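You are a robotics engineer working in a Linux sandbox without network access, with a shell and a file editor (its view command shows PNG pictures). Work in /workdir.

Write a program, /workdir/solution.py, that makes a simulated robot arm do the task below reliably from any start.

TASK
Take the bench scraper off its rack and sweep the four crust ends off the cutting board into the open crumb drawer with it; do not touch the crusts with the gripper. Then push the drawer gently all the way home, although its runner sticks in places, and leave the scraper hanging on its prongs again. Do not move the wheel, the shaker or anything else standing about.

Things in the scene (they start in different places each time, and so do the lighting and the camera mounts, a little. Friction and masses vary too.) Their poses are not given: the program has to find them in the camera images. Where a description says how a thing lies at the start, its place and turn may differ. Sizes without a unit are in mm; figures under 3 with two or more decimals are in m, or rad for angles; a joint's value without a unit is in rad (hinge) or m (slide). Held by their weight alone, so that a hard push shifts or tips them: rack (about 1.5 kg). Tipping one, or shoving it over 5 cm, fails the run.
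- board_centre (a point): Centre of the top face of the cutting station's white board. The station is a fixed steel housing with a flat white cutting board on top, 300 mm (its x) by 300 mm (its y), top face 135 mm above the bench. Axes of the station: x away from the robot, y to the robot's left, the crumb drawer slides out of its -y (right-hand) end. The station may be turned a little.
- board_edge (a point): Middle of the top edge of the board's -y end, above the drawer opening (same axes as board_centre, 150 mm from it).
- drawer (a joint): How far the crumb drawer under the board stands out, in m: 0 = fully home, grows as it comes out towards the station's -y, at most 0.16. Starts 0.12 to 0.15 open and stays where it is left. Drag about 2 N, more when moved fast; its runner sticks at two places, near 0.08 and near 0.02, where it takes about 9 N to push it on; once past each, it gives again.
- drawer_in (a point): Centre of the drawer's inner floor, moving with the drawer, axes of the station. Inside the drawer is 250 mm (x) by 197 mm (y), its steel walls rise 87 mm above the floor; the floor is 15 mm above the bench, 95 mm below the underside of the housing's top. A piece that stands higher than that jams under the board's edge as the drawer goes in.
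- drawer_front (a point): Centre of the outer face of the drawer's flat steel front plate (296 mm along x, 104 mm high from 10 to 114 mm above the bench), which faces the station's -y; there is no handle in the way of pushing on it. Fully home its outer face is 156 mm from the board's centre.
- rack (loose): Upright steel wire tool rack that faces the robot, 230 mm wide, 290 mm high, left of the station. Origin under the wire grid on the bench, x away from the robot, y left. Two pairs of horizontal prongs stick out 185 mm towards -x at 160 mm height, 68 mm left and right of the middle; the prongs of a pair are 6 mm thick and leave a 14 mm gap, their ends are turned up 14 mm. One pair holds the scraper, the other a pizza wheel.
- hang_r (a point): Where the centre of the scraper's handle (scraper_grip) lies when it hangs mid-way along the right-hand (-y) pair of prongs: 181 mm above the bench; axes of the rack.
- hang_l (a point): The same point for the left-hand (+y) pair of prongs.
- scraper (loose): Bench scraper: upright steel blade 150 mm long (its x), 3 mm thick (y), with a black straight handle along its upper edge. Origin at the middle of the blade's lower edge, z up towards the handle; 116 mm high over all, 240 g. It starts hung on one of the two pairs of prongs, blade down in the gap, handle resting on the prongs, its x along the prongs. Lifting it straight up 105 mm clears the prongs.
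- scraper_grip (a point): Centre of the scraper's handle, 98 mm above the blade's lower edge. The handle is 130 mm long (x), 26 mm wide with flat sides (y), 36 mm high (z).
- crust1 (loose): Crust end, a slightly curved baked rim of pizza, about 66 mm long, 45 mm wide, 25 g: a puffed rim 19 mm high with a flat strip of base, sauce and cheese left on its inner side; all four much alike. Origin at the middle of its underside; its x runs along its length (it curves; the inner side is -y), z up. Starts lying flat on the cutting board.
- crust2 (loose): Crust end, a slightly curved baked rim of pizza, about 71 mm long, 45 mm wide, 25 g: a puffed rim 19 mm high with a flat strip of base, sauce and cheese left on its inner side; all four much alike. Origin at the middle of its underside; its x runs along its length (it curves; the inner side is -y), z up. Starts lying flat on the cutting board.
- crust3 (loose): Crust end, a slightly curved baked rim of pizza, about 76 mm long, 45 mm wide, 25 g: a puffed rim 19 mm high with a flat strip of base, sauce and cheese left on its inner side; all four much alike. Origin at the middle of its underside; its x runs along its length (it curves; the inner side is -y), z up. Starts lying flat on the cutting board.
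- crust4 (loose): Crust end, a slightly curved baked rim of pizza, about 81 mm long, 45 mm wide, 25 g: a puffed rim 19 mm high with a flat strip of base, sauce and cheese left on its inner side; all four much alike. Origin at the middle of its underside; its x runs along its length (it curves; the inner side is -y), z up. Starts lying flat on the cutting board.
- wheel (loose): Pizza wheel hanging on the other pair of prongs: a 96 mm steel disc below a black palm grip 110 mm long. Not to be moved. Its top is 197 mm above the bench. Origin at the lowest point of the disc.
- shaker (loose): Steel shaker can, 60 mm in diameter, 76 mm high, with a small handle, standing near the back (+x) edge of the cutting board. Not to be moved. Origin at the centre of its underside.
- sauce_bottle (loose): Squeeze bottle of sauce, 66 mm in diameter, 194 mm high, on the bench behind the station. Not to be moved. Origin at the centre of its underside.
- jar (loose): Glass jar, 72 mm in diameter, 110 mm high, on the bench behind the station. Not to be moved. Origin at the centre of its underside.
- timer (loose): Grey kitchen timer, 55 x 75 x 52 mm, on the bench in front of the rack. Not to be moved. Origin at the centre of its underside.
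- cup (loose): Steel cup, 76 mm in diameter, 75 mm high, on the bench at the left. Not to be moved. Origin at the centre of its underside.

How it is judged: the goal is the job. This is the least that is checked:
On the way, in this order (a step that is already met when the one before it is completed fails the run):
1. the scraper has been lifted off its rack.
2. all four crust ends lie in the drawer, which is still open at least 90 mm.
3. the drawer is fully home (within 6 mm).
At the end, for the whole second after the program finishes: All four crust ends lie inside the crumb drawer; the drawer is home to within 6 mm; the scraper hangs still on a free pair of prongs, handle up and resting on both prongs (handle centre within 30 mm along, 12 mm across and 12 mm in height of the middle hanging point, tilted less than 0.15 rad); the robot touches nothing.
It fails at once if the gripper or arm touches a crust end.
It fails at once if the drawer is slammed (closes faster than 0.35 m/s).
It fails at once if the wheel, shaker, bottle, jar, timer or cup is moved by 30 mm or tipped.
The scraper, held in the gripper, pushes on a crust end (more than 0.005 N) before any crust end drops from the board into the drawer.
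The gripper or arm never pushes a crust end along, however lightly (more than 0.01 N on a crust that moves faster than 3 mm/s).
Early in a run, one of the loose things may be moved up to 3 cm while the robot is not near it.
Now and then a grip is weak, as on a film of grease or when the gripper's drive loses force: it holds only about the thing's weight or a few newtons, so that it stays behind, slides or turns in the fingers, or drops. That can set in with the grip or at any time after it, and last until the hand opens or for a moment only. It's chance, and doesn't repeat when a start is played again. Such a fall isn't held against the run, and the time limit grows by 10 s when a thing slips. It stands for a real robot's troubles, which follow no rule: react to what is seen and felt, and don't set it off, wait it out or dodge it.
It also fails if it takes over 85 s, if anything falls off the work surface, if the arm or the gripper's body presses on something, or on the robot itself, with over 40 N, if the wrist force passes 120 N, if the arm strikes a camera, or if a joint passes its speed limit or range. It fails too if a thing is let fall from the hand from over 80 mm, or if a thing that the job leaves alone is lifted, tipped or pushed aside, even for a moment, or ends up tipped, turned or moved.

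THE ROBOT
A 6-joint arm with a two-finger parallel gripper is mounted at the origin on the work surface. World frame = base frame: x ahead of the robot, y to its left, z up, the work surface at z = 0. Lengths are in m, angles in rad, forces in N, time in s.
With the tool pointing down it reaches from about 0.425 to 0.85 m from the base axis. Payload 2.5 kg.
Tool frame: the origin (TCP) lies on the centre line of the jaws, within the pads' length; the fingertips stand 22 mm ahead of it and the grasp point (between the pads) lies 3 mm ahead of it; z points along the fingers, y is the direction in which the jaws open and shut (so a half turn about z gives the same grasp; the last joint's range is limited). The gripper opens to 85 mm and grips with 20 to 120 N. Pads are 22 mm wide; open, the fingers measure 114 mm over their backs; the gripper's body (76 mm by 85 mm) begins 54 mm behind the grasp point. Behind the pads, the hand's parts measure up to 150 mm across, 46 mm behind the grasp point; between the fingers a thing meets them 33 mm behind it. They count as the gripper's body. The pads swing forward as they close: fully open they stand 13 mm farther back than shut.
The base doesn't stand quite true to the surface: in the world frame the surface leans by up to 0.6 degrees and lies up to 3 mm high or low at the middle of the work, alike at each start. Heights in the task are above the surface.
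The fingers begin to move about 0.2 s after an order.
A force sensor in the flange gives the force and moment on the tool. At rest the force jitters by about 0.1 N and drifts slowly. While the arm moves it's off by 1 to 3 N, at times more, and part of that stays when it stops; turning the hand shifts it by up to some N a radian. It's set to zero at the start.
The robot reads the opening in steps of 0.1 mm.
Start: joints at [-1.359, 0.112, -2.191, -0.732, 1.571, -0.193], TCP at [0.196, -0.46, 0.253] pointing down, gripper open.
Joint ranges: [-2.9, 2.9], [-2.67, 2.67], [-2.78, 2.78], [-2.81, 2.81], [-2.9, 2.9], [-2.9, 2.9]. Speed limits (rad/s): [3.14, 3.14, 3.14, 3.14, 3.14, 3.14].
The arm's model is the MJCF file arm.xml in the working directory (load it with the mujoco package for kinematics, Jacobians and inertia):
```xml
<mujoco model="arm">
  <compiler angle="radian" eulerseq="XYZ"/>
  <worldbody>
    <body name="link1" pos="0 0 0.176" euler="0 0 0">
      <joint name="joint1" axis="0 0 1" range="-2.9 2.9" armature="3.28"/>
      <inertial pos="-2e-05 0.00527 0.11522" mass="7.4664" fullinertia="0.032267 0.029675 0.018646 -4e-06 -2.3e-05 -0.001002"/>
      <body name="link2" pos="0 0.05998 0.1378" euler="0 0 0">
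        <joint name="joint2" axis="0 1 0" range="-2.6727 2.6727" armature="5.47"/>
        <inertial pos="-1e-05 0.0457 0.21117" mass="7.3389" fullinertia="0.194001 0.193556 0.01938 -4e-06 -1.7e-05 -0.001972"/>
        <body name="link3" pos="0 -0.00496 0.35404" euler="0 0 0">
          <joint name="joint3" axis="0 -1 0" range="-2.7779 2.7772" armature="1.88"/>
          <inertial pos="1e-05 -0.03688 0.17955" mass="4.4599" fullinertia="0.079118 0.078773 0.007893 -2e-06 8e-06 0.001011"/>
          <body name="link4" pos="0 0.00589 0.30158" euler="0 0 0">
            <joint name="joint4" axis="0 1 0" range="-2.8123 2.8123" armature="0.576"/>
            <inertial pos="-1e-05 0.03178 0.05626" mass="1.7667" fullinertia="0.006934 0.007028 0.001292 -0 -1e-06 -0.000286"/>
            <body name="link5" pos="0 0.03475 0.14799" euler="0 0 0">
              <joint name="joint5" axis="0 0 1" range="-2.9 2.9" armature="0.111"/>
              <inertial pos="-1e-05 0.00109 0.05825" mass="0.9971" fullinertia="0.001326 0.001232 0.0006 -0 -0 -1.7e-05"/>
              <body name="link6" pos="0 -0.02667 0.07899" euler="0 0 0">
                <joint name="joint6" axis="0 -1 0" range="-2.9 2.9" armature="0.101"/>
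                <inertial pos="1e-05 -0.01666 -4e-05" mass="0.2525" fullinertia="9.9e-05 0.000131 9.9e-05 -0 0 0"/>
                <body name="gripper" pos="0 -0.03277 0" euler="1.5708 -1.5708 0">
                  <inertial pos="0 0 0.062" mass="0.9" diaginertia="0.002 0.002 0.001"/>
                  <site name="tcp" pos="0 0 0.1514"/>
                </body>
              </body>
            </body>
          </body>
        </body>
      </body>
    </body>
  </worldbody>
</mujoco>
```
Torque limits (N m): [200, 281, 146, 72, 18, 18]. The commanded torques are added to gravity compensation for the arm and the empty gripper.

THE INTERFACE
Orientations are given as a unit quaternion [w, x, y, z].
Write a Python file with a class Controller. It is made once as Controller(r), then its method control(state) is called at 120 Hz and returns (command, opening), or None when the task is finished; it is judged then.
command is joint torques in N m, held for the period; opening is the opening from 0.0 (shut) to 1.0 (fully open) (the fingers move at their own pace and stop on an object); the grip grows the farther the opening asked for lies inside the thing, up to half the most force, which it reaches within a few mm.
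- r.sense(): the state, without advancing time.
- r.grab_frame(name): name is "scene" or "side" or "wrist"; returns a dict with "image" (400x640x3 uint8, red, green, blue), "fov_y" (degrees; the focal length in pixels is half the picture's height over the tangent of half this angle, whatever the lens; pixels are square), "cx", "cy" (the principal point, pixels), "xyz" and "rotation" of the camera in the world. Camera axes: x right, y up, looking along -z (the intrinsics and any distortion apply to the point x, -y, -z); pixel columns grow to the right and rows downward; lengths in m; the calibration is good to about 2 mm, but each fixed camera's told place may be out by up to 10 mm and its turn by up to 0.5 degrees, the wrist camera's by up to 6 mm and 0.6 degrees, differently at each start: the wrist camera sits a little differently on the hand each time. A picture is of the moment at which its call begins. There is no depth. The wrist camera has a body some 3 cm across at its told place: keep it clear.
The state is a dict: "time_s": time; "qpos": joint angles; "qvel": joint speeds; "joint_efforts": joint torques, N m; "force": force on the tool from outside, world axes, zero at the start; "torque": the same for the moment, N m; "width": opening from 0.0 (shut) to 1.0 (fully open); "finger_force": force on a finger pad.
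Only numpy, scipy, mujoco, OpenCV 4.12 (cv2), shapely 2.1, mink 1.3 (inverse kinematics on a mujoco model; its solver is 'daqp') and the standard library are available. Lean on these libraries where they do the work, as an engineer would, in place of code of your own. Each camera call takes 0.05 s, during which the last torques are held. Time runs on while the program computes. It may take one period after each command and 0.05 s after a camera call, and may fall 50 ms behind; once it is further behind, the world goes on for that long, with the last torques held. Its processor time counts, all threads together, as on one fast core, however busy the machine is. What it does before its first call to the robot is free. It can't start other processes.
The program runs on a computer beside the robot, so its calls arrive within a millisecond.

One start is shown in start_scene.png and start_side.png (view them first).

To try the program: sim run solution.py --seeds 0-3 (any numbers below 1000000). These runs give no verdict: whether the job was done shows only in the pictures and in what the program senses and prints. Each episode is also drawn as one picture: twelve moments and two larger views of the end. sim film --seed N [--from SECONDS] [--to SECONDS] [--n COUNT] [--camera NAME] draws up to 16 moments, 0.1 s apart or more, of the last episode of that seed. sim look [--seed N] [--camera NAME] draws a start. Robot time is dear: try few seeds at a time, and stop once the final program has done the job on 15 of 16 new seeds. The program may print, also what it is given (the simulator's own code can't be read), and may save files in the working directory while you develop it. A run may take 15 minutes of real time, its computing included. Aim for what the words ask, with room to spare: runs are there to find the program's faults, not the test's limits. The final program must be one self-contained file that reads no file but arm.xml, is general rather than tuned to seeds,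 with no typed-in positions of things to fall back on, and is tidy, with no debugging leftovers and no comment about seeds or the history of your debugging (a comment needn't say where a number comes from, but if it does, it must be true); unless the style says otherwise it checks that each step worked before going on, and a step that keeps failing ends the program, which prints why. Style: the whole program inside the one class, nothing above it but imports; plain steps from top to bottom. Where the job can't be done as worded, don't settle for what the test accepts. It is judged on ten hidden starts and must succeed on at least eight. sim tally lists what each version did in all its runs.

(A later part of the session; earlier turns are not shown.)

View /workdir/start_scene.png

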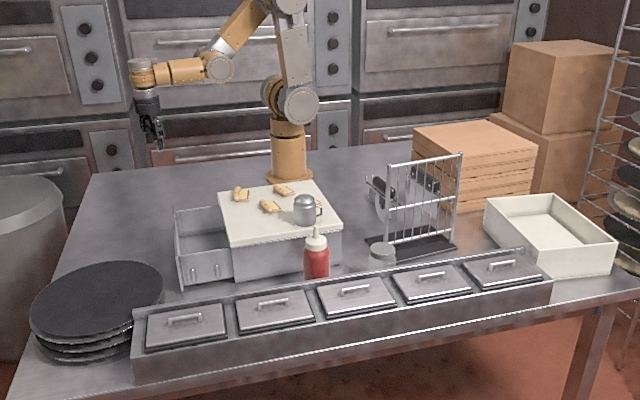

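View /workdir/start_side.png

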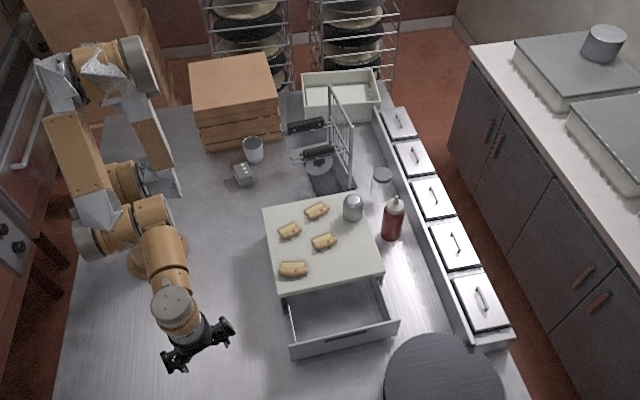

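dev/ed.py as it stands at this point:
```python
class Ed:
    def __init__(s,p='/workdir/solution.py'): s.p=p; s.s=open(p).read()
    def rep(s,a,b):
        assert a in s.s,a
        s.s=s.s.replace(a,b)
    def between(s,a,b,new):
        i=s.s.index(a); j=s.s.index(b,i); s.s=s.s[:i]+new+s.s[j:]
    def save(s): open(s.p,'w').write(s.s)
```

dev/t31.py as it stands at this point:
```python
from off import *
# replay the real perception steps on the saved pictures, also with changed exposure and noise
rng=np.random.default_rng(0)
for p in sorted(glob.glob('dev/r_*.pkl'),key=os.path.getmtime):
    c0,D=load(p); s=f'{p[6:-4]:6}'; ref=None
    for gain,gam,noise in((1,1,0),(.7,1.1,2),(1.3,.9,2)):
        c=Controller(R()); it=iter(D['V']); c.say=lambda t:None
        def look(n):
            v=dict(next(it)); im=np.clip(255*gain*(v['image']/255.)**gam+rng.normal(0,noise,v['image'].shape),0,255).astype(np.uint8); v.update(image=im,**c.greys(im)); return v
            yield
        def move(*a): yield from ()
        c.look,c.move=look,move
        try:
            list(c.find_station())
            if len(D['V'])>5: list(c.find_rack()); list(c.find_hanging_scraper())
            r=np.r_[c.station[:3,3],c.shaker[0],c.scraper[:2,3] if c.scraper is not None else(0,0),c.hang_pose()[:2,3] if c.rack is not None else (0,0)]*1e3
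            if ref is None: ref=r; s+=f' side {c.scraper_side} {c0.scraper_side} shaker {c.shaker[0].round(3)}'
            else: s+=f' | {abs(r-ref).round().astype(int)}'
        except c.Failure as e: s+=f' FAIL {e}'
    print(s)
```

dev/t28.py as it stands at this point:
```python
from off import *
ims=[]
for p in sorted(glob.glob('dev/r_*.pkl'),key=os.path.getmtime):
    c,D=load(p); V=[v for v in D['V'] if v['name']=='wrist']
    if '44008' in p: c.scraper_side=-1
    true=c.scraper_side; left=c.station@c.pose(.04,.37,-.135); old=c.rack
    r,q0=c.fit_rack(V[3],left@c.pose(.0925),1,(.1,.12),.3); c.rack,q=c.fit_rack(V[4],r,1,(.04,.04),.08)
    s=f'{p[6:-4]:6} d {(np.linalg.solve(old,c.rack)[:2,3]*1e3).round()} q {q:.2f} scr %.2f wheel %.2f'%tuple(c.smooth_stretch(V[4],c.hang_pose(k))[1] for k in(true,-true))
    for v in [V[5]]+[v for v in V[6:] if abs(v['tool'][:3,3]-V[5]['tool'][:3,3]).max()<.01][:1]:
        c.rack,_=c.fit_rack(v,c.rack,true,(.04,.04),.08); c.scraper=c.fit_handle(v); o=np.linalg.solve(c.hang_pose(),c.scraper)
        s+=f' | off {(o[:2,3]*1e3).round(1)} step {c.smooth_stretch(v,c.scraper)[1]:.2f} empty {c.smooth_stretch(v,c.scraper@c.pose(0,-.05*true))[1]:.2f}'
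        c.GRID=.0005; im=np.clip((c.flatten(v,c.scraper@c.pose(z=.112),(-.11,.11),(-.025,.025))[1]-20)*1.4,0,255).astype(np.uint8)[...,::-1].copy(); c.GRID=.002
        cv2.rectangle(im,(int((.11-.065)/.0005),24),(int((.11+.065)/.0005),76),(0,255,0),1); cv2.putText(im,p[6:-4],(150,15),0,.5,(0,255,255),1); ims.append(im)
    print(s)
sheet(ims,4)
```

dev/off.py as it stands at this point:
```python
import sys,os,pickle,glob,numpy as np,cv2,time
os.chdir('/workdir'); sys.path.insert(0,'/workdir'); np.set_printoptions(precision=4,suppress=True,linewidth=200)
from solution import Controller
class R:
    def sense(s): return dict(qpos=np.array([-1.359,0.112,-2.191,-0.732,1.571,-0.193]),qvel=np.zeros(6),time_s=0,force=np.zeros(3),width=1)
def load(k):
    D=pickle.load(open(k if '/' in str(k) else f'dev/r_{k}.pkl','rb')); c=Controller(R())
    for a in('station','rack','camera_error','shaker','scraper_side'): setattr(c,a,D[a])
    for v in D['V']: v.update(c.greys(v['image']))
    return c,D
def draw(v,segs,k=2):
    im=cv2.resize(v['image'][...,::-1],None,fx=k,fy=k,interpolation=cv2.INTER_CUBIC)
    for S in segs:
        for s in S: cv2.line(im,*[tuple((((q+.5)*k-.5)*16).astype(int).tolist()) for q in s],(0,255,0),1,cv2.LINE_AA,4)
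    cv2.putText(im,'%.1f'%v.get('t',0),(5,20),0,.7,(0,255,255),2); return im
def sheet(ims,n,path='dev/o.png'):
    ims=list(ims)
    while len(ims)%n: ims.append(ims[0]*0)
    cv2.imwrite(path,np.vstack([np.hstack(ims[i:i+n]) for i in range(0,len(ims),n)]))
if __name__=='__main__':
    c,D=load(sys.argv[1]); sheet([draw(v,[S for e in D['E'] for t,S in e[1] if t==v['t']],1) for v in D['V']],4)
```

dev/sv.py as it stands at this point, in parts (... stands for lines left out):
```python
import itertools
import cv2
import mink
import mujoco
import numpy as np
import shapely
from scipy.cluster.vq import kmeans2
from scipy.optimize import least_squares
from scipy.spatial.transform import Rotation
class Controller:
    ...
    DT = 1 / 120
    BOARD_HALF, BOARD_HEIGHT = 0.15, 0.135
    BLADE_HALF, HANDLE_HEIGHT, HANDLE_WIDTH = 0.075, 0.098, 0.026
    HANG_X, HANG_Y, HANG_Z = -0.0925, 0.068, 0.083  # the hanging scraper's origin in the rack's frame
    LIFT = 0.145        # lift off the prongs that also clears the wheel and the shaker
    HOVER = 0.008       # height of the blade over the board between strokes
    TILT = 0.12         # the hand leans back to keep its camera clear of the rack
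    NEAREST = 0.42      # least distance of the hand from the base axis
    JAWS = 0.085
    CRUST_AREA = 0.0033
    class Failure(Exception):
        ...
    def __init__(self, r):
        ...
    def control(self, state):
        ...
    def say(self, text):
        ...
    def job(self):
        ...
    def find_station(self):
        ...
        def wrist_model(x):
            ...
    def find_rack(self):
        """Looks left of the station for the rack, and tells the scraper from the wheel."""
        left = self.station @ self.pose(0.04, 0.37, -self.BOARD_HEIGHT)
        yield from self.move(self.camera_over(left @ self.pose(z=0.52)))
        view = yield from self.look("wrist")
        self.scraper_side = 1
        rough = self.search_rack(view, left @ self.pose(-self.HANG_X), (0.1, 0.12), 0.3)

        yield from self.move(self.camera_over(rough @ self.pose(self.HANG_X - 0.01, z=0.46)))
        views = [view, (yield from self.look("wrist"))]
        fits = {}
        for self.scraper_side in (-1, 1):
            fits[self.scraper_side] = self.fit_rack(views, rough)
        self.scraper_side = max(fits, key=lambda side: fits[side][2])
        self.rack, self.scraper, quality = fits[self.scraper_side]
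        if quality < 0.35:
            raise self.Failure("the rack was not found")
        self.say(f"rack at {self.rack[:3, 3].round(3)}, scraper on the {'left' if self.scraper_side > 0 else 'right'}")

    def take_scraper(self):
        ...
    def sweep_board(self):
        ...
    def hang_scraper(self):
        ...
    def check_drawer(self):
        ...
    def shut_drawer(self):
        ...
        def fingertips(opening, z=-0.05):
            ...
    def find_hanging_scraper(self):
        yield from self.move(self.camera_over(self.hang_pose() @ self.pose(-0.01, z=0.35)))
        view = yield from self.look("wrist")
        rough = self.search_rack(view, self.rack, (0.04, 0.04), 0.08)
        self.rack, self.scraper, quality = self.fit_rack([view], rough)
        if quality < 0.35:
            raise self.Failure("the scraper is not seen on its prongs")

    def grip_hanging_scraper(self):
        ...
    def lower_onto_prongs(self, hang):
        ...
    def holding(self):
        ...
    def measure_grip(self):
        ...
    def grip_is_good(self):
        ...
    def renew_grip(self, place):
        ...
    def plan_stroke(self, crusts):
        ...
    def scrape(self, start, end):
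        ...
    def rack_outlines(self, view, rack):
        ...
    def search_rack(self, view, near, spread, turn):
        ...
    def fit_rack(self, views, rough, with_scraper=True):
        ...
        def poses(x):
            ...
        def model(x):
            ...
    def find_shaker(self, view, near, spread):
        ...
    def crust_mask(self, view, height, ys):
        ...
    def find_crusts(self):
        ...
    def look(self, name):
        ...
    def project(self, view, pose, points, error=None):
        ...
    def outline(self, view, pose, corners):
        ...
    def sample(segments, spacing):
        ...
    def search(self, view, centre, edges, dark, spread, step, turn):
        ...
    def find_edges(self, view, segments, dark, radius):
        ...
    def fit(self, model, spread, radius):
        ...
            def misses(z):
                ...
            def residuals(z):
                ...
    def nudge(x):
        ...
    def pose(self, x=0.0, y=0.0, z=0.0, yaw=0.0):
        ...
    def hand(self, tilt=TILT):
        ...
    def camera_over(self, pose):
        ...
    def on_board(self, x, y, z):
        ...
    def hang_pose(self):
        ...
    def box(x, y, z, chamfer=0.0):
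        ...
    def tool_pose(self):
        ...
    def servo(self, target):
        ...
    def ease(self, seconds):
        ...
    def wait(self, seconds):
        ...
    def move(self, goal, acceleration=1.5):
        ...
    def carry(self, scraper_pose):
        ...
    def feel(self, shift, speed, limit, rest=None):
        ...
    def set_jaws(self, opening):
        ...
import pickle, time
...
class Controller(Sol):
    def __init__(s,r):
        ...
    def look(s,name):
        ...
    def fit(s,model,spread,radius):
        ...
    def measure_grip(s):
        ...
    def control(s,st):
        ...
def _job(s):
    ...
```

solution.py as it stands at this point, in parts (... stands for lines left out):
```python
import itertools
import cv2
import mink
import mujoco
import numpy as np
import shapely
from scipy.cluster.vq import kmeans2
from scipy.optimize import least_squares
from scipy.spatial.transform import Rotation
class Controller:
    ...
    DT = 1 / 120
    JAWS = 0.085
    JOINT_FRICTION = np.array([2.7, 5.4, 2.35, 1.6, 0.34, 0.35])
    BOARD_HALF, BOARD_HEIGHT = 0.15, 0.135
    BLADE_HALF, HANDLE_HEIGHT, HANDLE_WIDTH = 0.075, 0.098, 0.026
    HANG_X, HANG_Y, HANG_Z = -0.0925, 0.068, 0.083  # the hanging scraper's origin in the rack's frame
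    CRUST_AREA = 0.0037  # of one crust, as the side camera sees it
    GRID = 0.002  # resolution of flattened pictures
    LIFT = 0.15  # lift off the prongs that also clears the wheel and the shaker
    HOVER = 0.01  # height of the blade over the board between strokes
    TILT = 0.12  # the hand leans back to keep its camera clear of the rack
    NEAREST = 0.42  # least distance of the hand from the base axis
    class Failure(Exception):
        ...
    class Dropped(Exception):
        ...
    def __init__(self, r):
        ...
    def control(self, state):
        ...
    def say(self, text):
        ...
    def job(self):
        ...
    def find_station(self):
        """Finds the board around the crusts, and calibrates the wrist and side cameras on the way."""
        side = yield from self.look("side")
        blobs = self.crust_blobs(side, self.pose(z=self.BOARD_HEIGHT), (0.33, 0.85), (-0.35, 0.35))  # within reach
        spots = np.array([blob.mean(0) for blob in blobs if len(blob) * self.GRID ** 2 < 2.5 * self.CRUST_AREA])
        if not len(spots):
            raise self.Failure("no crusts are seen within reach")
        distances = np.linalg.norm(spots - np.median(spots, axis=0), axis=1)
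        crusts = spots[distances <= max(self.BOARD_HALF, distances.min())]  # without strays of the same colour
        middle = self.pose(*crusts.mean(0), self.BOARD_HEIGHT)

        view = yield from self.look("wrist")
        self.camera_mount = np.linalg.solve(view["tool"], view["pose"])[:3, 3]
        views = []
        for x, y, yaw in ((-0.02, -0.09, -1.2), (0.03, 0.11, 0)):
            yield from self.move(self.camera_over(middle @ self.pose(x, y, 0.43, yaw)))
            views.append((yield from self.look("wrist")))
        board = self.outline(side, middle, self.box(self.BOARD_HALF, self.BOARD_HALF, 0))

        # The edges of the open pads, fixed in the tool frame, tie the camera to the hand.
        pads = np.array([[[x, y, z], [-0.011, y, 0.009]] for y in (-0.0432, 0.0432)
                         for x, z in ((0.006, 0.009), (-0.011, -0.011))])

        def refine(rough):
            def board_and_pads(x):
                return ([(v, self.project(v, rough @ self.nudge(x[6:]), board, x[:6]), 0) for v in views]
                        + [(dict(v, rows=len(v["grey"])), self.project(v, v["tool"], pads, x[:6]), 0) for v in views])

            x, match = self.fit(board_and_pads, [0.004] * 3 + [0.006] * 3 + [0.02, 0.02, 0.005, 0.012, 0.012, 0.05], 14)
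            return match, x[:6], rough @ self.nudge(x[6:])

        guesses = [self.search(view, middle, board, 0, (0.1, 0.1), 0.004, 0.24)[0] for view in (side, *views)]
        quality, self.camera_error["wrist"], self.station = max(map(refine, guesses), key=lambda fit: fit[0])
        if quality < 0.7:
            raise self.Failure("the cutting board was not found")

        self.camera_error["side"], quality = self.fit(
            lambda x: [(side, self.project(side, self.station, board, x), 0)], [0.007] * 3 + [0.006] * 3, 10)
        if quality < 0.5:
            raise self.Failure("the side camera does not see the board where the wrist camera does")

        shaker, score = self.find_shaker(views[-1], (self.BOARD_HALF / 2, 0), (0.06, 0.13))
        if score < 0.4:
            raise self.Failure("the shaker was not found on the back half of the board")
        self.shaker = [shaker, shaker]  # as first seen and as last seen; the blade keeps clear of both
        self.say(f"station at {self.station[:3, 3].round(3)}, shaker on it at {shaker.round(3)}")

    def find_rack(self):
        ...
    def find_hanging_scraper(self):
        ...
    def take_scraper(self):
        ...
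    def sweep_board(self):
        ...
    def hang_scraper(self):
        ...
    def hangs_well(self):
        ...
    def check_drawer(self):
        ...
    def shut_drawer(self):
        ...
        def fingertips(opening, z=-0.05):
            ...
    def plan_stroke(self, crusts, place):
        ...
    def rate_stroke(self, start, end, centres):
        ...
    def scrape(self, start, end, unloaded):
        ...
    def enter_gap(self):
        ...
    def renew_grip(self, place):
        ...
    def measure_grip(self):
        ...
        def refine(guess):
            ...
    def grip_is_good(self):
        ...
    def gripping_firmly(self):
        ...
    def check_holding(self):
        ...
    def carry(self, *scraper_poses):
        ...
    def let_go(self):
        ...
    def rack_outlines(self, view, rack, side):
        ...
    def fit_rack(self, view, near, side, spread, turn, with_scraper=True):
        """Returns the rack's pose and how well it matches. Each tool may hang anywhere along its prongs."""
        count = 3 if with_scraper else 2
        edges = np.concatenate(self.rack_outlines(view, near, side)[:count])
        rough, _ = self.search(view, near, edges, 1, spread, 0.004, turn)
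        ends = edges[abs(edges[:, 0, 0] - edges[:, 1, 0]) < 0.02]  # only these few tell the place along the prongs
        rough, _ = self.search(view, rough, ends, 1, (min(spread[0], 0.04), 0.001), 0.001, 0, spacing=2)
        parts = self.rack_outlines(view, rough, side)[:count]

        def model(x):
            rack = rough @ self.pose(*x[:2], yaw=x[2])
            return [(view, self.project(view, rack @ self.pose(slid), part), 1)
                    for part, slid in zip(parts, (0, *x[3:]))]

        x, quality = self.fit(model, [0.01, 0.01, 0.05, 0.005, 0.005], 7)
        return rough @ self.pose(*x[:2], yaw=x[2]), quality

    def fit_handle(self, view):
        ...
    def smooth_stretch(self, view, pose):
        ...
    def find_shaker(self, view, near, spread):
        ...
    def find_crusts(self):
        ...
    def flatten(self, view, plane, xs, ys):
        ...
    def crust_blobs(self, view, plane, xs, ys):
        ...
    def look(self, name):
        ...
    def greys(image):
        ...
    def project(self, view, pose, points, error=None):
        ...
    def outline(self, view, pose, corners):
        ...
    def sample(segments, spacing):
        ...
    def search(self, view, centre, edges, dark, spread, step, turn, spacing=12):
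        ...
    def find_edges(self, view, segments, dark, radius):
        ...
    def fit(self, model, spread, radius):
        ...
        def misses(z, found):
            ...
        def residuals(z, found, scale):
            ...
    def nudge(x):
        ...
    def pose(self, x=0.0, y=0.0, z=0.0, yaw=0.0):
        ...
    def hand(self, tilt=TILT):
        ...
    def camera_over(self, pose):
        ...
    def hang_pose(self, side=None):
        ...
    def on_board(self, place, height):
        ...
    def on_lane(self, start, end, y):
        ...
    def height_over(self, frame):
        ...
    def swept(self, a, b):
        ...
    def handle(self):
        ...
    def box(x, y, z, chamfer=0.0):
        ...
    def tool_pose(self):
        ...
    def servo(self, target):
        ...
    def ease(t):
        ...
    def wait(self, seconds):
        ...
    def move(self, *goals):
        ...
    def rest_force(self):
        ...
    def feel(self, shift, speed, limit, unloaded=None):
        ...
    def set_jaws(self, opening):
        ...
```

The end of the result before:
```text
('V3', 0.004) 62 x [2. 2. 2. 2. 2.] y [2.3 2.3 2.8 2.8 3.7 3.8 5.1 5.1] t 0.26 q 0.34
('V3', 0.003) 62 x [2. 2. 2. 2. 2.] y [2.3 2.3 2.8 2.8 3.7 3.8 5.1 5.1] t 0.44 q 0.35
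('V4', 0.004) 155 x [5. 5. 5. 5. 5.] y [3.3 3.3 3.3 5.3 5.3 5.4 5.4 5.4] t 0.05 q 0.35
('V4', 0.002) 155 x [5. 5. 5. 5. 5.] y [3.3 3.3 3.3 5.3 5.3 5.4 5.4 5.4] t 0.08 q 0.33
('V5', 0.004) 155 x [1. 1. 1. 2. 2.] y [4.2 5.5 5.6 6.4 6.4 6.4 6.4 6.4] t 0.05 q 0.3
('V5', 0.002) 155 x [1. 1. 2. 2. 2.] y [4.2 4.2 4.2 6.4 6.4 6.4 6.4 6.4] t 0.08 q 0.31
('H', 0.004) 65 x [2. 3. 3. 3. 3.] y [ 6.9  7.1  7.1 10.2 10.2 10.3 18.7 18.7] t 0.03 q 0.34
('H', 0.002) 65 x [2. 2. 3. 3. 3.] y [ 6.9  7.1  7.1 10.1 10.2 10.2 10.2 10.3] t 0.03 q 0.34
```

```bash
cd /workdir; cat > /tmp/e.py <<'E'
import sys,re; sys.path.insert(0,'dev')
from ed import Ed
e=Ed()
e.rep("self.search(view, near, edges, 1, spread, 0.004, turn)","self.search(view, near, edges, 1, spread, max(0.002, spread[0] / 25), turn)")
e.rep('''        if quality < 0.5:
            raise self.Failure("the side''','''        if quality < 0.35:
            raise self.Failure("the side''')
e.save()
E
python /tmp/e.py; python dev/t31.py | awk '{print}' | grep -v "| \[0 0 0 0 0 0 0 0 0\] | \[0 0 0 0 0 0 0 0 0\]"; python dev/t28.py | cut -c1-100; awk 'length>120' solution.py
```

```text
29672  side -1 -1 shaker [0.109 0.002] | [ 0  0  0  0  0  2 14  2 15] | [0 0 0 0 0 1 2 0 2]
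98821  side 1 1 shaker [0.109 0.018] | [0 0 0 0 0 0 0 1 0] | [0 0 0 0 0 0 3 0 1]
472    side 1 1 shaker [0.109 0.01 ] | [0 0 0 2 0 1 0 0 0] | [0 0 0 0 0 0 0 0 0]
94880  side 1 1 shaker [0.107 0.052] | [0 0 0 0 0 0 0 0 0] | [0 0 0 0 4 0 0 0 0]
84554  side 1 1 shaker [0.113 0.096] | [0 0 0 0 0 0 0 0 0] | [0 0 0 0 0 2 0 0 0]
73268  side 1 1 shaker [ 0.111 -0.01 ] | [0 0 0 0 0 0 0 0 0] | [0 0 0 0 0 1 0 0 0]
87768  side -1 -1 shaker [0.107 0.098] | [0 0 0 0 0 0 0 0 0] | [0 0 0 0 0 4 0 0 0]
37111  side -1 -1 shaker [ 0.111 -0.006] | [0 0 0 0 0 0 1 1 4] | [0 0 0 0 0 0 1 1 4]
69219  side -1 -1 shaker [0.115 0.028] | [0 0 0 2 4 0 0 0 0] | [0 0 0 0 0 1 0 0 0]
46702  side 1 1 shaker [0.115 0.086] | [0 0 0 0 2 0 0 0 0] | [0 0 0 0 0 0 0 0 0]
51038  side 1 1 shaker [0.115 0.006] | [0 0 0 0 0 0 0 0 0] | [0 0 0 2 0 0 0 0 0]
99315  side -1 -1 shaker [0.113 0.026] | [0 0 0 0 0 0 0 0 0] | [0 0 0 0 0 2 0 0 0]
6546   side 1 1 shaker [0.115 0.054] | [0 0 0 0 2 0 0 0 0] | [0 0 0 0 0 0 0 0 0]
29672  d [-0. -3.] q 0.47 scr 0.05 wheel 0.54 | off [ 0.5 -0.7] step 0.07 empty 0.28
98821  d [3. 1.] q 0.36 scr 0.04 wheel 0.40 | off [8.1 0. ] step 0.07 empty 0.46
472    d [-0.  1.] q 0.40 scr 0.04 wheel 0.54 | off [0.9 0. ] step 0.05 empty 0.71 | off [1.1 0.3] s
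96323  d [ 0. -2.] q 0.49 scr 0.04 wheel 0.25 | off [ 0.1 -0.2] step 0.06 empty 0.16
94880  d [-0.  1.] q 0.41 scr 0.04 wheel 0.49 | off [-1.2  0. ] step 0.05 empty 0.24 | off [-0.6 -0.
68723  d [0. 2.] q 0.52 scr 0.05 wheel 0.45 | off [-1.6  0.3] step 0.06 empty 0.35 | off [-0.2  0.2]
4850   d [ 0. -3.] q 0.48 scr 0.08 wheel 0.50 | off [ 2.  -0.4] step 0.05 empty 0.30 | off [ 0.7 -0.
84554  d [-0.  3.] q 0.38 scr 0.05 wheel 0.42 | off [-5.1  0.2] step 0.05 empty 0.39 | off [-6.7 -0.
22836  d [-0.  2.] q 0.43 scr 0.03 wheel 0.40 | off [-5.4  0.2] step 0.04 empty 0.49 | off [0. 1.] s
49897  d [ 0. -3.] q 0.44 scr 0.05 wheel 0.39 | off [ 1.6 -0.5] step 0.05 empty 0.34 | off [-0.1  0.
32731  d [0. 3.] q 0.54 scr 0.06 wheel 0.53 | off [-3.5 -0. ] step 0.07 empty 0.75 | off [-5.1 -1. ]
4095   d [0. 2.] q 0.52 scr 0.04 wheel 0.34 | off [-0.6  0.7] step 0.05 empty 0.57 | off [0.7 0.2] s
59181  d [-0. -5.] q 0.53 scr 0.07 wheel 0.49 | off [0.1 0.1] step 0.04 empty 0.73 | off [-1.4  0.1]
31700  d [-0.  1.] q 0.50 scr 0.05 wheel 0.34 | off [0.6 0.1] step 0.04 empty 0.53 | off [-0.3  0.1]
73268  d [-5.  1.] q 0.55 scr 0.05 wheel 0.45 | off [-0.3  0.4] step 0.05 empty 0.48 | off [-0.1  0.
87768  d [-0. -4.] q 0.46 scr 0.05 wheel 0.33 | off [-2.8 -0.1] step 0.05 empty 0.40 | off [-0.3 -0.
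44008  d [-1. -1.] q 0.42 scr 0.07 wheel 0.32 | off [-0.8 -0.1] step 0.10 empty 0.32
37111  d [-0. -0.] q 0.35 scr 0.09 wheel 0.58 | off [-3.8 -5.1] step 0.05 empty 0.51
35877  d [ 0. -0.] q 0.47 scr 0.04 wheel 0.35 | off [-0.6  0. ] step 0.05 empty 0.43
69219  d [-0. -1.] q 0.40 scr 0.06 wheel 0.50 | off [ 0.2 -0.1] step 0.06 empty 0.39
42953  d [0. 2.] q 0.47 scr 0.05 wheel 0.34 | off [-2.4  0.4] step 0.04 empty 0.78
46702  d [-1.  3.] q 0.51 scr 0.05 wheel 0.52 | off [-3.1  0.2] step 0.08 empty 0.53
3497   d [4. 1.] q 0.51 scr 0.07 wheel 0.57 | off [5.  0.3] step 0.09 empty 0.48
88509  d [0. 2.] q 0.55 scr 0.05 wheel 0.38 | off [-2.5  0.2] step 0.03 empty 0.50
4197   d [0. 1.] q 0.51 scr 0.05 wheel 0.54 | off [-1.  -0.4] step 0.07 empty 0.64
51038  d [0. 1.] q 0.57 scr 0.06 wheel 0.41 | off [1.1 0.2] step 0.05 empty 0.43
99315  d [ 0. -1.] q 0.47 scr 0.04 wheel 0.31 | off [ 1.3 -0. ] step 0.05 empty 0.38
68804  d [-0. -2.] q 0.46 scr 0.04 wheel 0.41 | off [ 1.2 -1.6] step 0.06 empty 0.31
6546   d [1. 2.] q 0.46 scr 0.05 wheel 0.49 | off [1.1 0.2] step 0.08 empty 0.34
1578   d [-0.  1.] q 0.49 scr 0.07 wheel 0.44 | off [ 0.1 -0.3] step 0.07 empty 0.51
35080  d [0. 1.] q 0.51 scr 0.05 wheel 0.31 | off [-2.3 -0.3] step 0.04 empty 0.47
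Traceback (most recent call last):
  File "/workdir/dev/t28.py", line 6, in <module>
    true=c.scraper_side; left=c.station@c.pose(.04,.37,-.135); old=c.rack
                              ~~~~~~~~~^~~~~~~~~~~~~~~~~~~~~~
ValueError: matmul: Input operand 0 does not have enough dimensions (has 0, gufunc core with signature (n?,k),(k,m?)->(n?,m?) requires 1)
```

```bash
cd /workdir; cat > dev/t34.py <<'E'
from off import *
rng=np.random.default_rng(0); ims=[]
for k,gain,gam,noise in((29672,1,1,0),(29672,.7,1.1,2),(37111,1,1,0),(37111,.7,1.1,2)):
        c0,D=load(k); c=Controller(R()); it=iter(D['V']); c.say=lambda t:None; seen=[]
        def look(n):
            v=dict(next(it)); im=np.clip(255*gain*(v['image']/255.)**gam+rng.normal(0,noise,v['image'].shape),0,255).astype(np.uint8); v.update(image=im,**c.greys(im)); seen.append(v); return v
            yield
        def move(*a): yield from ()
        c.look,c.move=look,move
        list(c.find_station()); list(c.find_rack()); r1=c.rack; list(c.find_hanging_scraper()); v=seen[-1]
        print(k,np.linalg.solve(c0.rack,r1)[:2,[0,3]].ravel(),np.linalg.solve(c0.rack,c.rack)[:2,[0,3]].ravel(),np.linalg.solve(c.hang_pose(),c.scraper)[:2,3])
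        ims.append(draw(v,[c.project(v,c.rack,e) for e in c.rack_outlines(v,c.rack,c.scraper_side)],3)[:780,300:1250])
sheet(ims,2)
E
python dev/t34.py
```

View /workdir/dev/o.png

```text
29672 [ 1.      0.0001 -0.0007 -0.0021] [ 1.     -0.0016  0.0063  0.0149] [ 0.0015 -0.0005]
29672 [ 1.      0.0001 -0.0012 -0.0021] [ 0.9998 -0.0031  0.0197  0.0015] [ 0.0006 -0.0002]
37111 [ 1.     -0.0002 -0.0036 -0.0004] [ 1.     -0.0001 -0.0081  0.0034] [-0.0038 -0.005 ]
37111 [ 1.     -0.0003 -0.0045 -0.0005] [ 1.     -0.0001 -0.0078  0.0036] [-0.0018 -0.0051]
```

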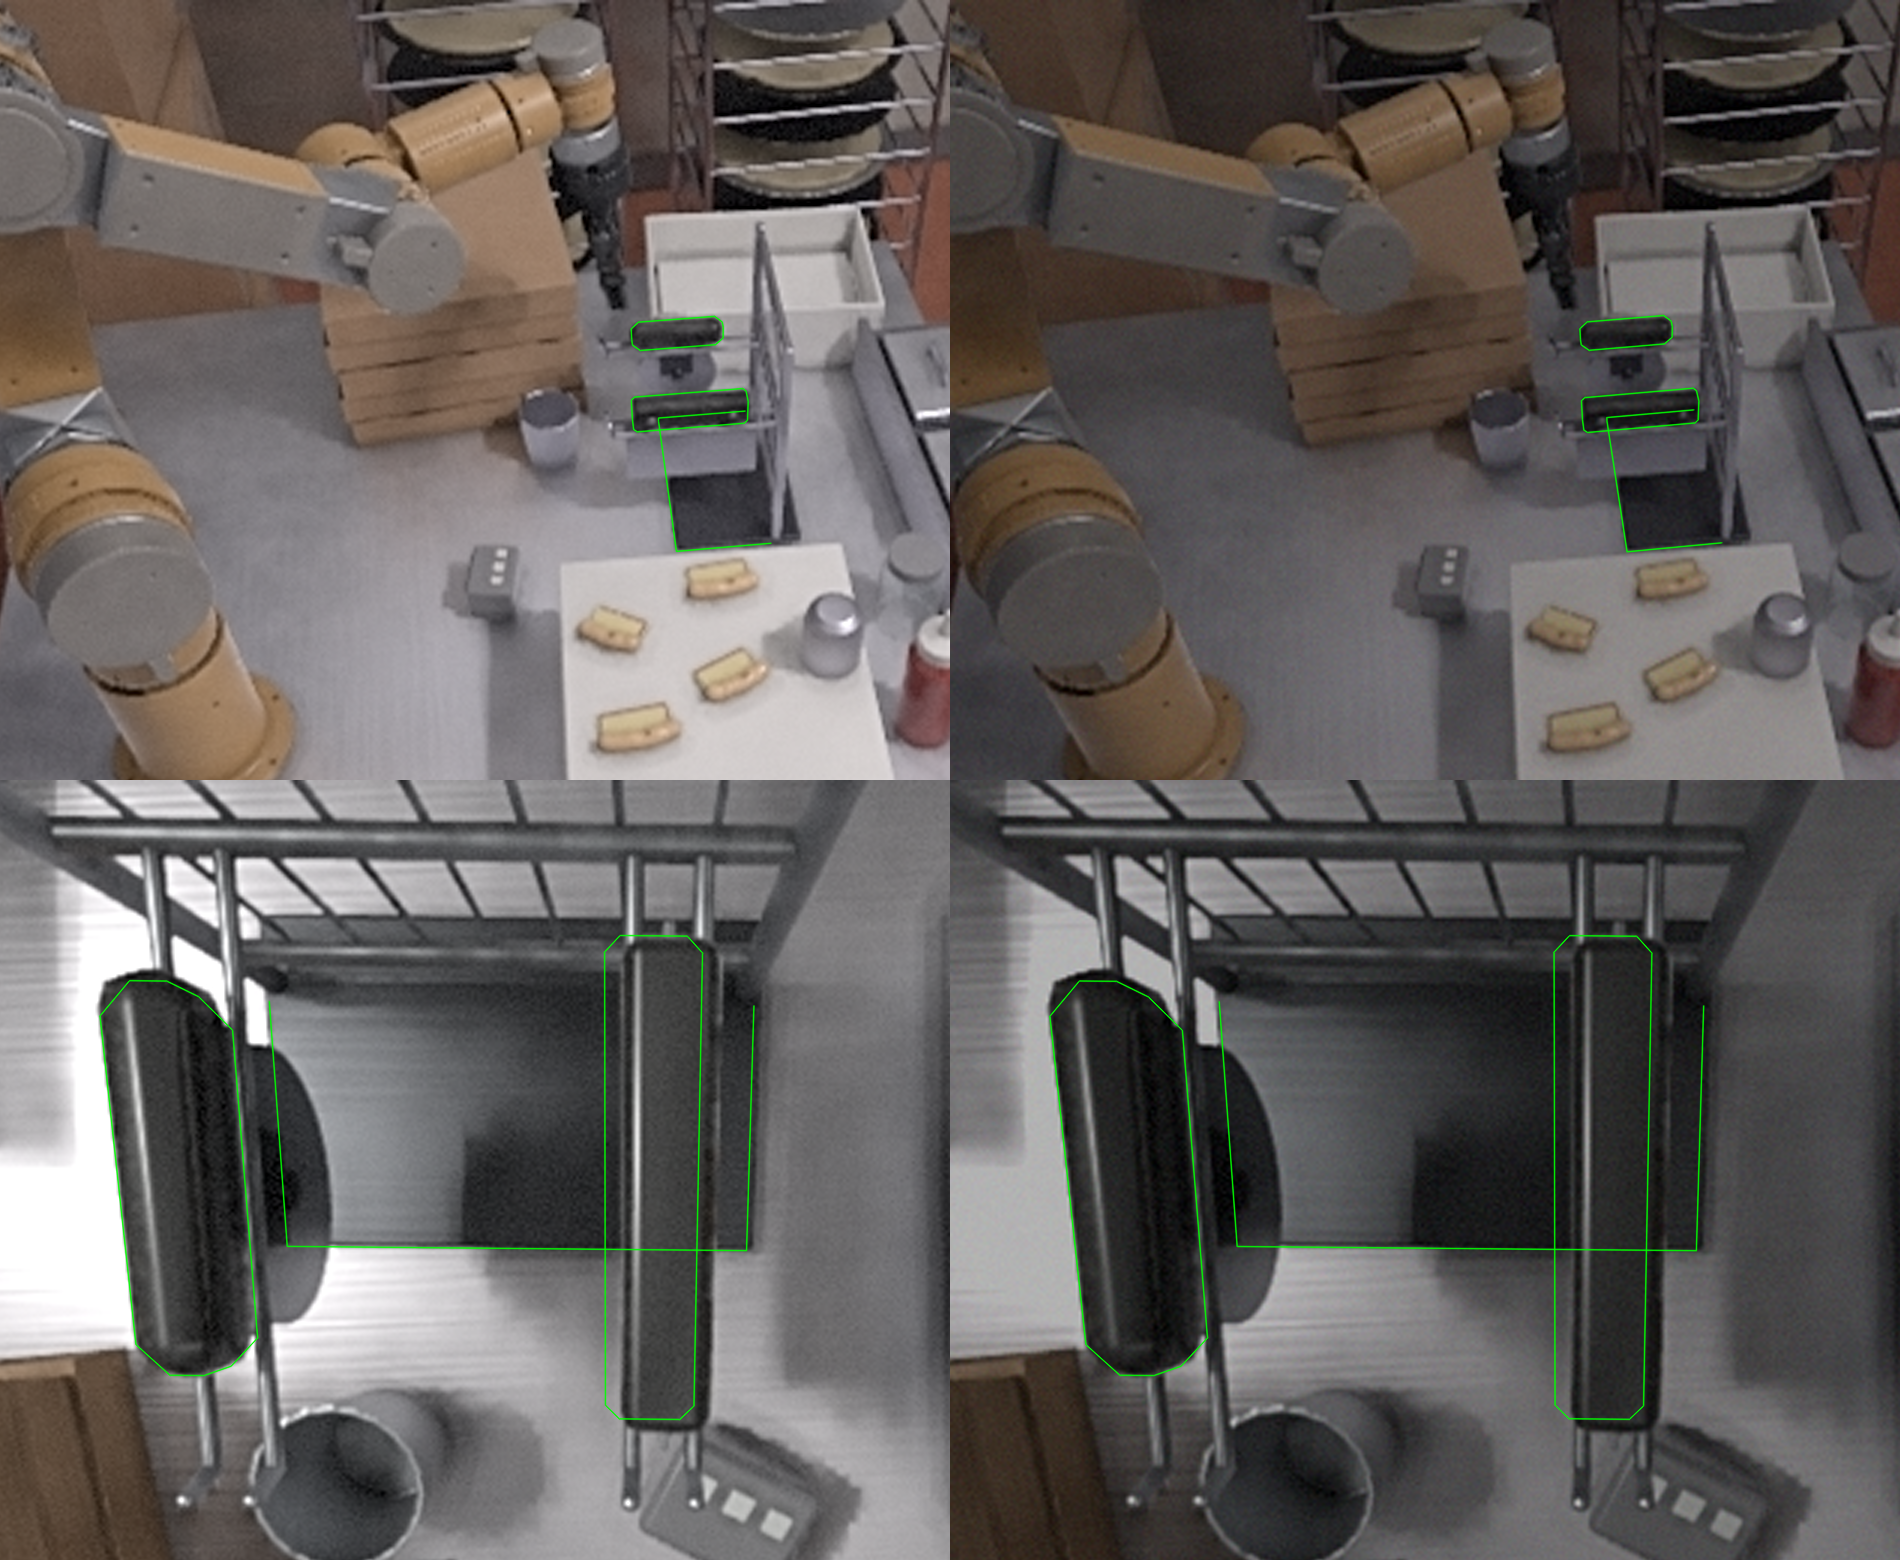

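```bash
cd /workdir; cat > dev/t35.py <<'E'
from off import *
rows=[];ims=[]
for p in sorted(glob.glob('dev/r_*.pkl'),key=os.path.getmtime):
    c,D=load(p); V=[v for v in D['V'] if v['name']=='wrist']
    if len(V)<6 or '44008' in p: continue
    s=c.scraper_side; v=V[5]
    c.rack,_=c.fit_rack(v,c.rack,s,(.04,.04),.08); sc=c.fit_handle(v); o=np.linalg.solve(c.hang_pose(),sc); rack=c.rack@c.pose(0,o[1,3])
    pr=[]
    for w in (V[4],V[5]):
        c.GRID=.0005; g,im=c.flatten(w,rack@c.pose(c.HANG_X,-s*.068,.18),(-.08,.08),(-.04,.04)); c.GRID=.002
        im=np.clip((im-20)*1.5,0,255).astype(np.uint8)[...,::-1].copy()
        e=c.outline(w,rack,c.box(0.054,0.014,0.017,0.009)+(c.HANG_X,-s*.068,.18)); cam=np.linalg.solve(rack,w['pose']@c.nudge(c.camera_error['wrist']))[:3,3]
        P=cam+(e-cam)*((.18-cam[2])/(e[...,2:]-cam[2])); P=(P[...,:2]-(c.HANG_X-.08,-s*.068-.04))/.0005
        for a,b in P.astype(int): cv2.line(im,tuple(a.tolist()),tuple(b.tolist()),(0,255,0),1)
        ims.append(im if s<0 else im[::-1].copy())
sheet(ims[:48],6)
E
python dev/t35.py
```

View /workdir/dev/o.png

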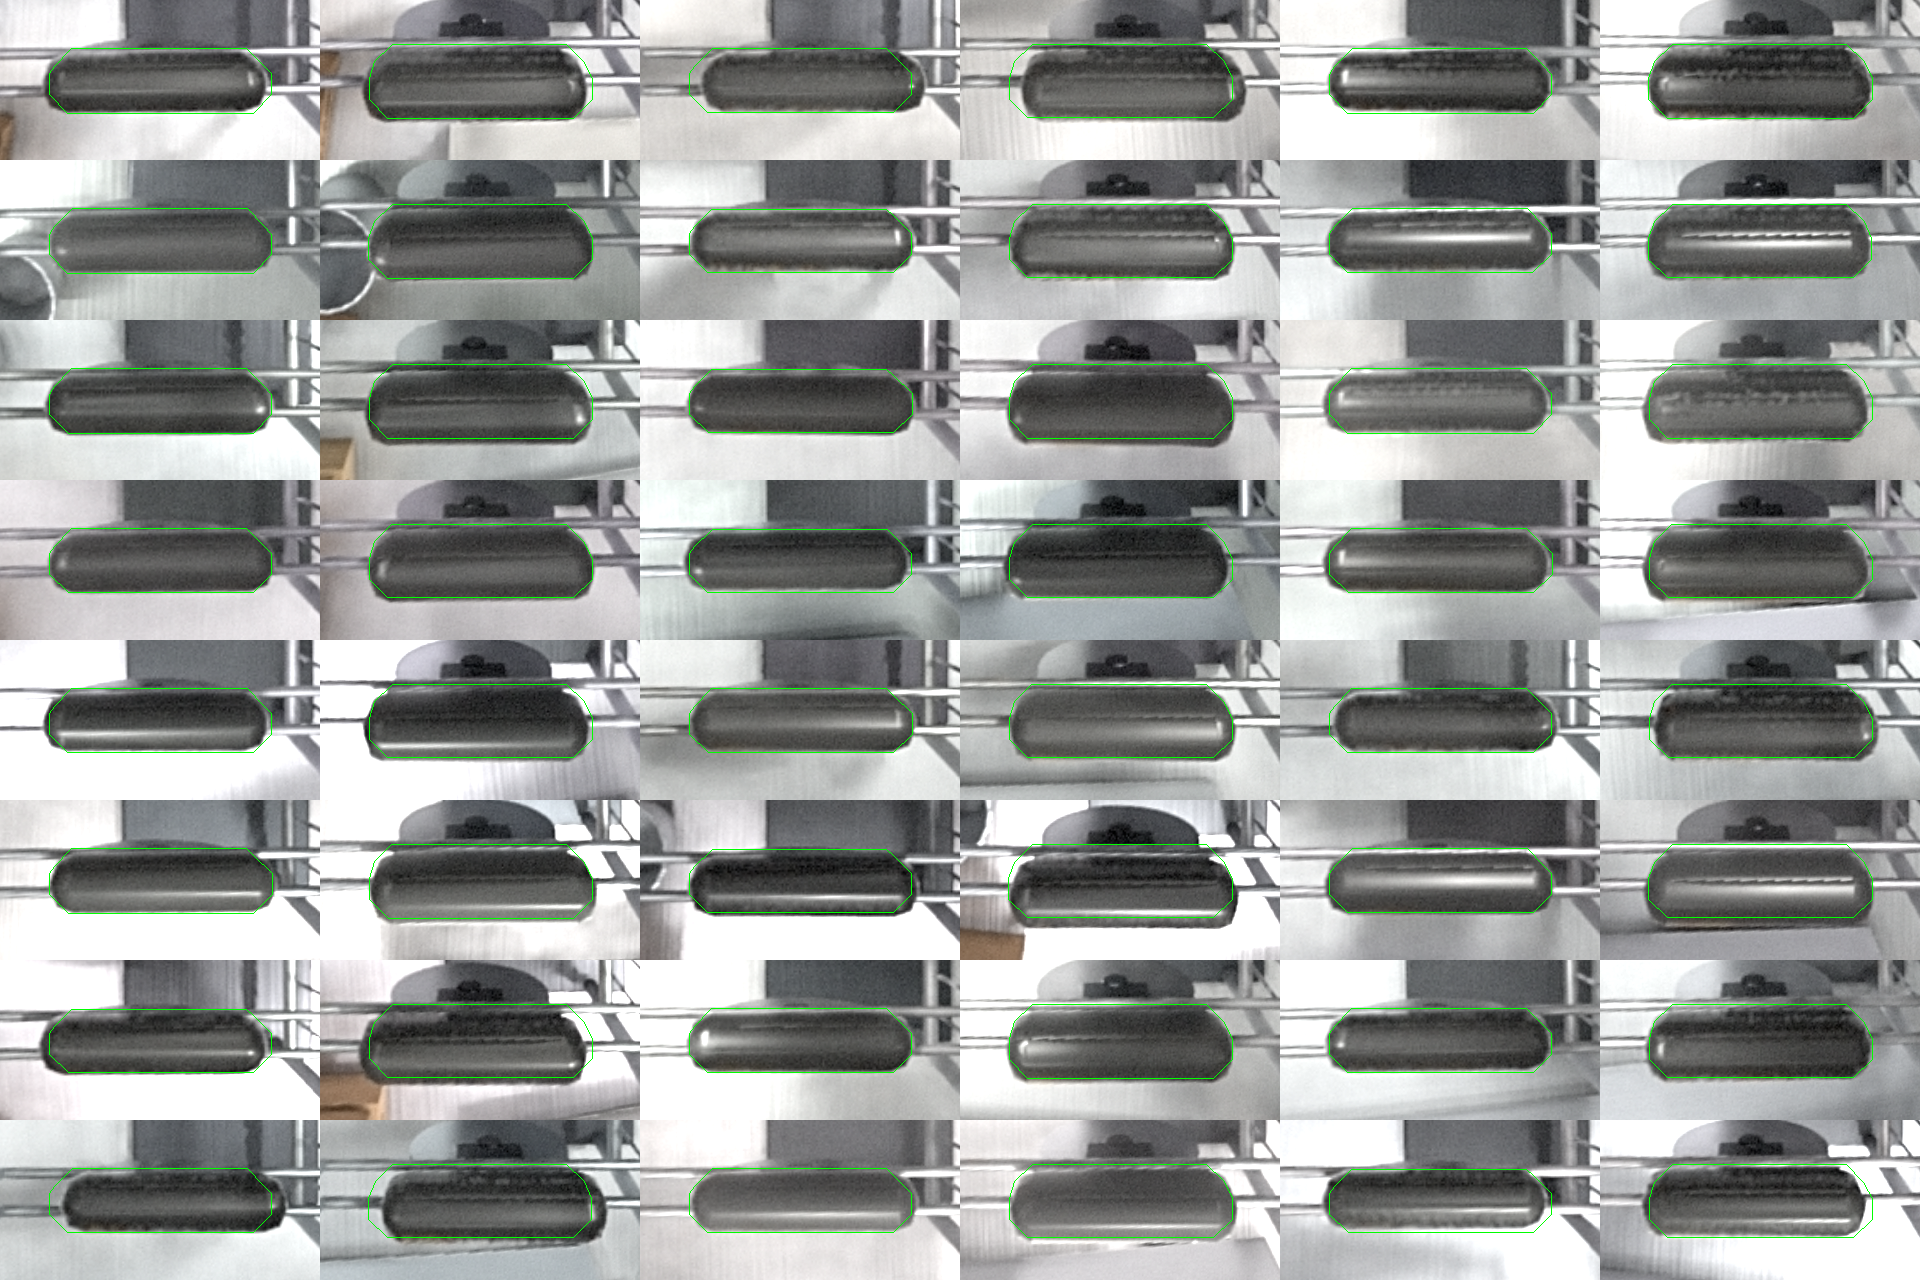

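```bash
cd /workdir; cat > dev/t36.py <<'E'
from off import *
rng=np.random.default_rng(0)
def pert(v,gain,gam):
    v=dict(v); im=np.clip(255*gain*(v['image']/255.)**gam+rng.normal(0,1.5,v['image'].shape),0,255).astype(np.uint8); v.update(image=im,**Controller.greys(im)); return v
class C2(Controller):
    def fit_rack(self, view, near, side, spread, turn, with_scraper=True):
        count = 3 if with_scraper else 2
        edges = np.concatenate(self.rack_outlines(view, near, side)[:count])
        rough, _ = max((self.search(view, near@self.pose(z=z), edges, 1, spread, max(0.002, spread[0] / 25), turn) for z in ZS),key=lambda a:a[1])
        ends = edges[abs(edges[:, 0, 0] - edges[:, 1, 0]) < 0.02]
        rough, _ = self.search(view, rough, ends, 1, (min(spread[0], 0.04), 0.001), 0.001, 0, spacing=2)
        parts = self.rack_outlines(view, rough, side)[:count]
        def model(x):
            rack = rough @ self.pose(*x[:4])
            return [(view, self.project(view, rack @ self.pose(slid), part), 1) for part, slid in zip(parts, (0, *x[4:]))]
        x, quality = self.fit(model, [0.01, 0.01, SZ, 0.05, 0.005, 0.005], RAD)
        r=rough @ self.pose(*x[:4]); self.dz=np.linalg.solve(near,r)[2,3]
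        return r@self.pose(z=-self.dz), quality
Rr={}
for p in sorted(glob.glob('dev/r_*.pkl'),key=os.path.getmtime):
    c,D=load(p); V=[v for v in D['V'] if v['name']=='wrist']
    if len(V)<6 or '44008' in p: continue
    side=c.scraper_side; c.rack,_=c.fit_rack(V[5],c.rack,side,(.04,.04),.08); o=np.linalg.solve(c.hang_pose(),c.fit_handle(V[5])); c.rack=c.rack@c.pose(0,o[1,3]); c.__class__=C2
    H=[v for v in V if abs(v['tool'][2,3]-.337)<.012 and v['t']>20 and v['tool'][1,3]>.1]; dz=[]
    for name,v,sd,sp,turn,ws in [('V5',V[5],side,(.04,.04),.08,True)]+[('H',h,side,(.04,.04),0,False) for h in H[:1]]:
        for k in range(3):
            w=pert(v,rng.uniform(.7,1.25),rng.uniform(.9,1.1)); near=c.rack@c.pose(*rng.uniform(-.008,.008,2),yaw=rng.uniform(-.02,.02)*(turn>0))
            for ZS,SZ,RAD in(((0,),1e-5,7),((0,),.005,7),((0,),.005,10),((-.005,0,.005),.005,7)):
                r,q=c.fit_rack(w,near,sd,sp,turn,ws)
                d=np.linalg.solve(c.hang_pose(side),r@c.pose(c.HANG_X,.068*side,c.HANG_Z))[:2,3]
                Rr.setdefault((name,len(ZS),SZ,RAD),[]).append((*abs(d)*1e3,q))
            dz.append(c.dz*1e3)
    print(p[6:-4],'rack z %.1f'%(c.rack[2,3]*1e3),np.round(dz,1))
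for k,v in Rr.items(): v=np.array(v); print(k,len(v),'x',np.sort(v[:,0])[-4:].round(),'y',np.sort(v[:,1])[-10:].round(1),np.median(v[:,1]).round(1),'q',v[:,2].min().round(2),v[:,2].mean().round(2))
E
python dev/t36.py
```

```text
29672 rack z -3.5 [1.7 1.8 1.7]
98821 rack z -5.4 [2.5 2.7 2.5]
472 rack z -2.0 [0.8 0.9 0.9 1.  1.  1. ]
96323 rack z -2.1 [0.  0.1 0.1]
94880 rack z -2.0 [2.1 1.9 1.7 1.8 1.8 1.7]
68723 rack z -2.5 [0.5 0.5 0.5 1.5 2.  2. ]
4850 rack z -3.5 [ 3.   3.1  3.   2.9 11.6  1.4]
84554 rack z -5.8 [5.2 6.3 5.4 6.4 6.4 6.4]
22836 rack z -3.7 [4.6 4.6 4.6 5.1 5.2 5.2]
49897 rack z -2.0 [2.1 2.1 2.1 1.5 0.7 1.4]
32731 rack z -2.2 [0.3 0.3 0.3 1.1 1.  1. ]
4095 rack z -3.2 [6.1 5.9 5.7 3.1 3.  3. ]
59181 rack z -4.3 [2.7 2.7 2.7 3.8 3.6 3.9]
31700 rack z -2.4 [1.3 1.3 1.4 2.1 2.2 2.3]
73268 rack z -2.4 [1.6 1.6 1.6 1.9 1.8 1.8]
87768 rack z -4.5 [  2.2   2.2   2.2 -10.2 -10.   -9.9]
37111 rack z -7.9 [5.5 5.7 5.6]
35877 rack z -6.9 [10.8 10.9 10.8]
69219 rack z -4.9 [3.7 3.6 3.7]
42953 rack z -4.2 [4.8 4.8 4.8]
46702 rack z -3.5 [2.7 2.7 2.8]
3497 rack z -3.9 [3.1 3.1 3.1]
88509 rack z -3.7 [1.6 1.7 1.7]
4197 rack z -1.5 [-0.7 -0.7 -0.7]
51038 rack z -3.0 [1.9 1.8 1.9]
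99315 rack z -3.4 [3.8 3.8 3.8]
68804 rack z -3.9 [3.3 3.3 3.3]
6546 rack z -3.2 [2.5 2.5 2.6]
1578 rack z -2.7 [0.1 0.1 0.1]
35080 rack z -1.4 [-0.5 -0.5 -0.5]
('V5', 1, 1e-05, 7) 90 x [0. 0. 0. 2.] y [0.5 0.5 0.5 1.2 1.6 1.6 1.6 5.  5.1 5.1] 0.3 q 0.3 0.44
('V5', 1, 0.005, 7) 90 x [1. 2. 2. 2.] y [0.8 1.  1.  1.  1.2 1.3 1.3 1.5 1.5 1.5] 0.2 q 0.39 0.53
('V5', 1, 0.005, 10) 90 x [1. 2. 2. 2.] y [0.8 1.  1.  1.  1.3 1.3 1.3 1.5 1.5 1.5] 0.2 q 0.41 0.53
('V5', 3, 0.005, 7) 90 x [2. 2. 2. 2.] y [0.9 1.  1.  1.  1.3 1.3 1.3 1.4 1.4 1.5] 0.2 q 0.38 0.53
('H', 1, 1e-05, 7) 39 x [2. 2. 2. 3.] y [ 1.2  1.4  1.4  1.4  2.7  2.7  2.7  9.3  9.3 17.8] 0.7 q 0.35 0.51
('H', 1, 0.005, 7) 39 x [1. 2. 2. 4.] y [ 1.3  1.5  1.5  1.5  1.6  1.6  1.6 11.3 11.3 13.4] 0.9 q 0.48 0.59
('H', 1, 0.005, 10) 39 x [2. 2. 4. 4.] y [ 1.6  4.2  4.2  4.3  7.6  7.7  8.  11.3 13.4 13.4] 1.2 q 0.49 0.59
('H', 3, 0.005, 7) 39 x [2. 4. 4. 4.] y [ 1.3  1.5  1.5  1.6  1.6  1.7  4.7 13.3 13.3 13.3] 1.0 q 0.47 0.59
```

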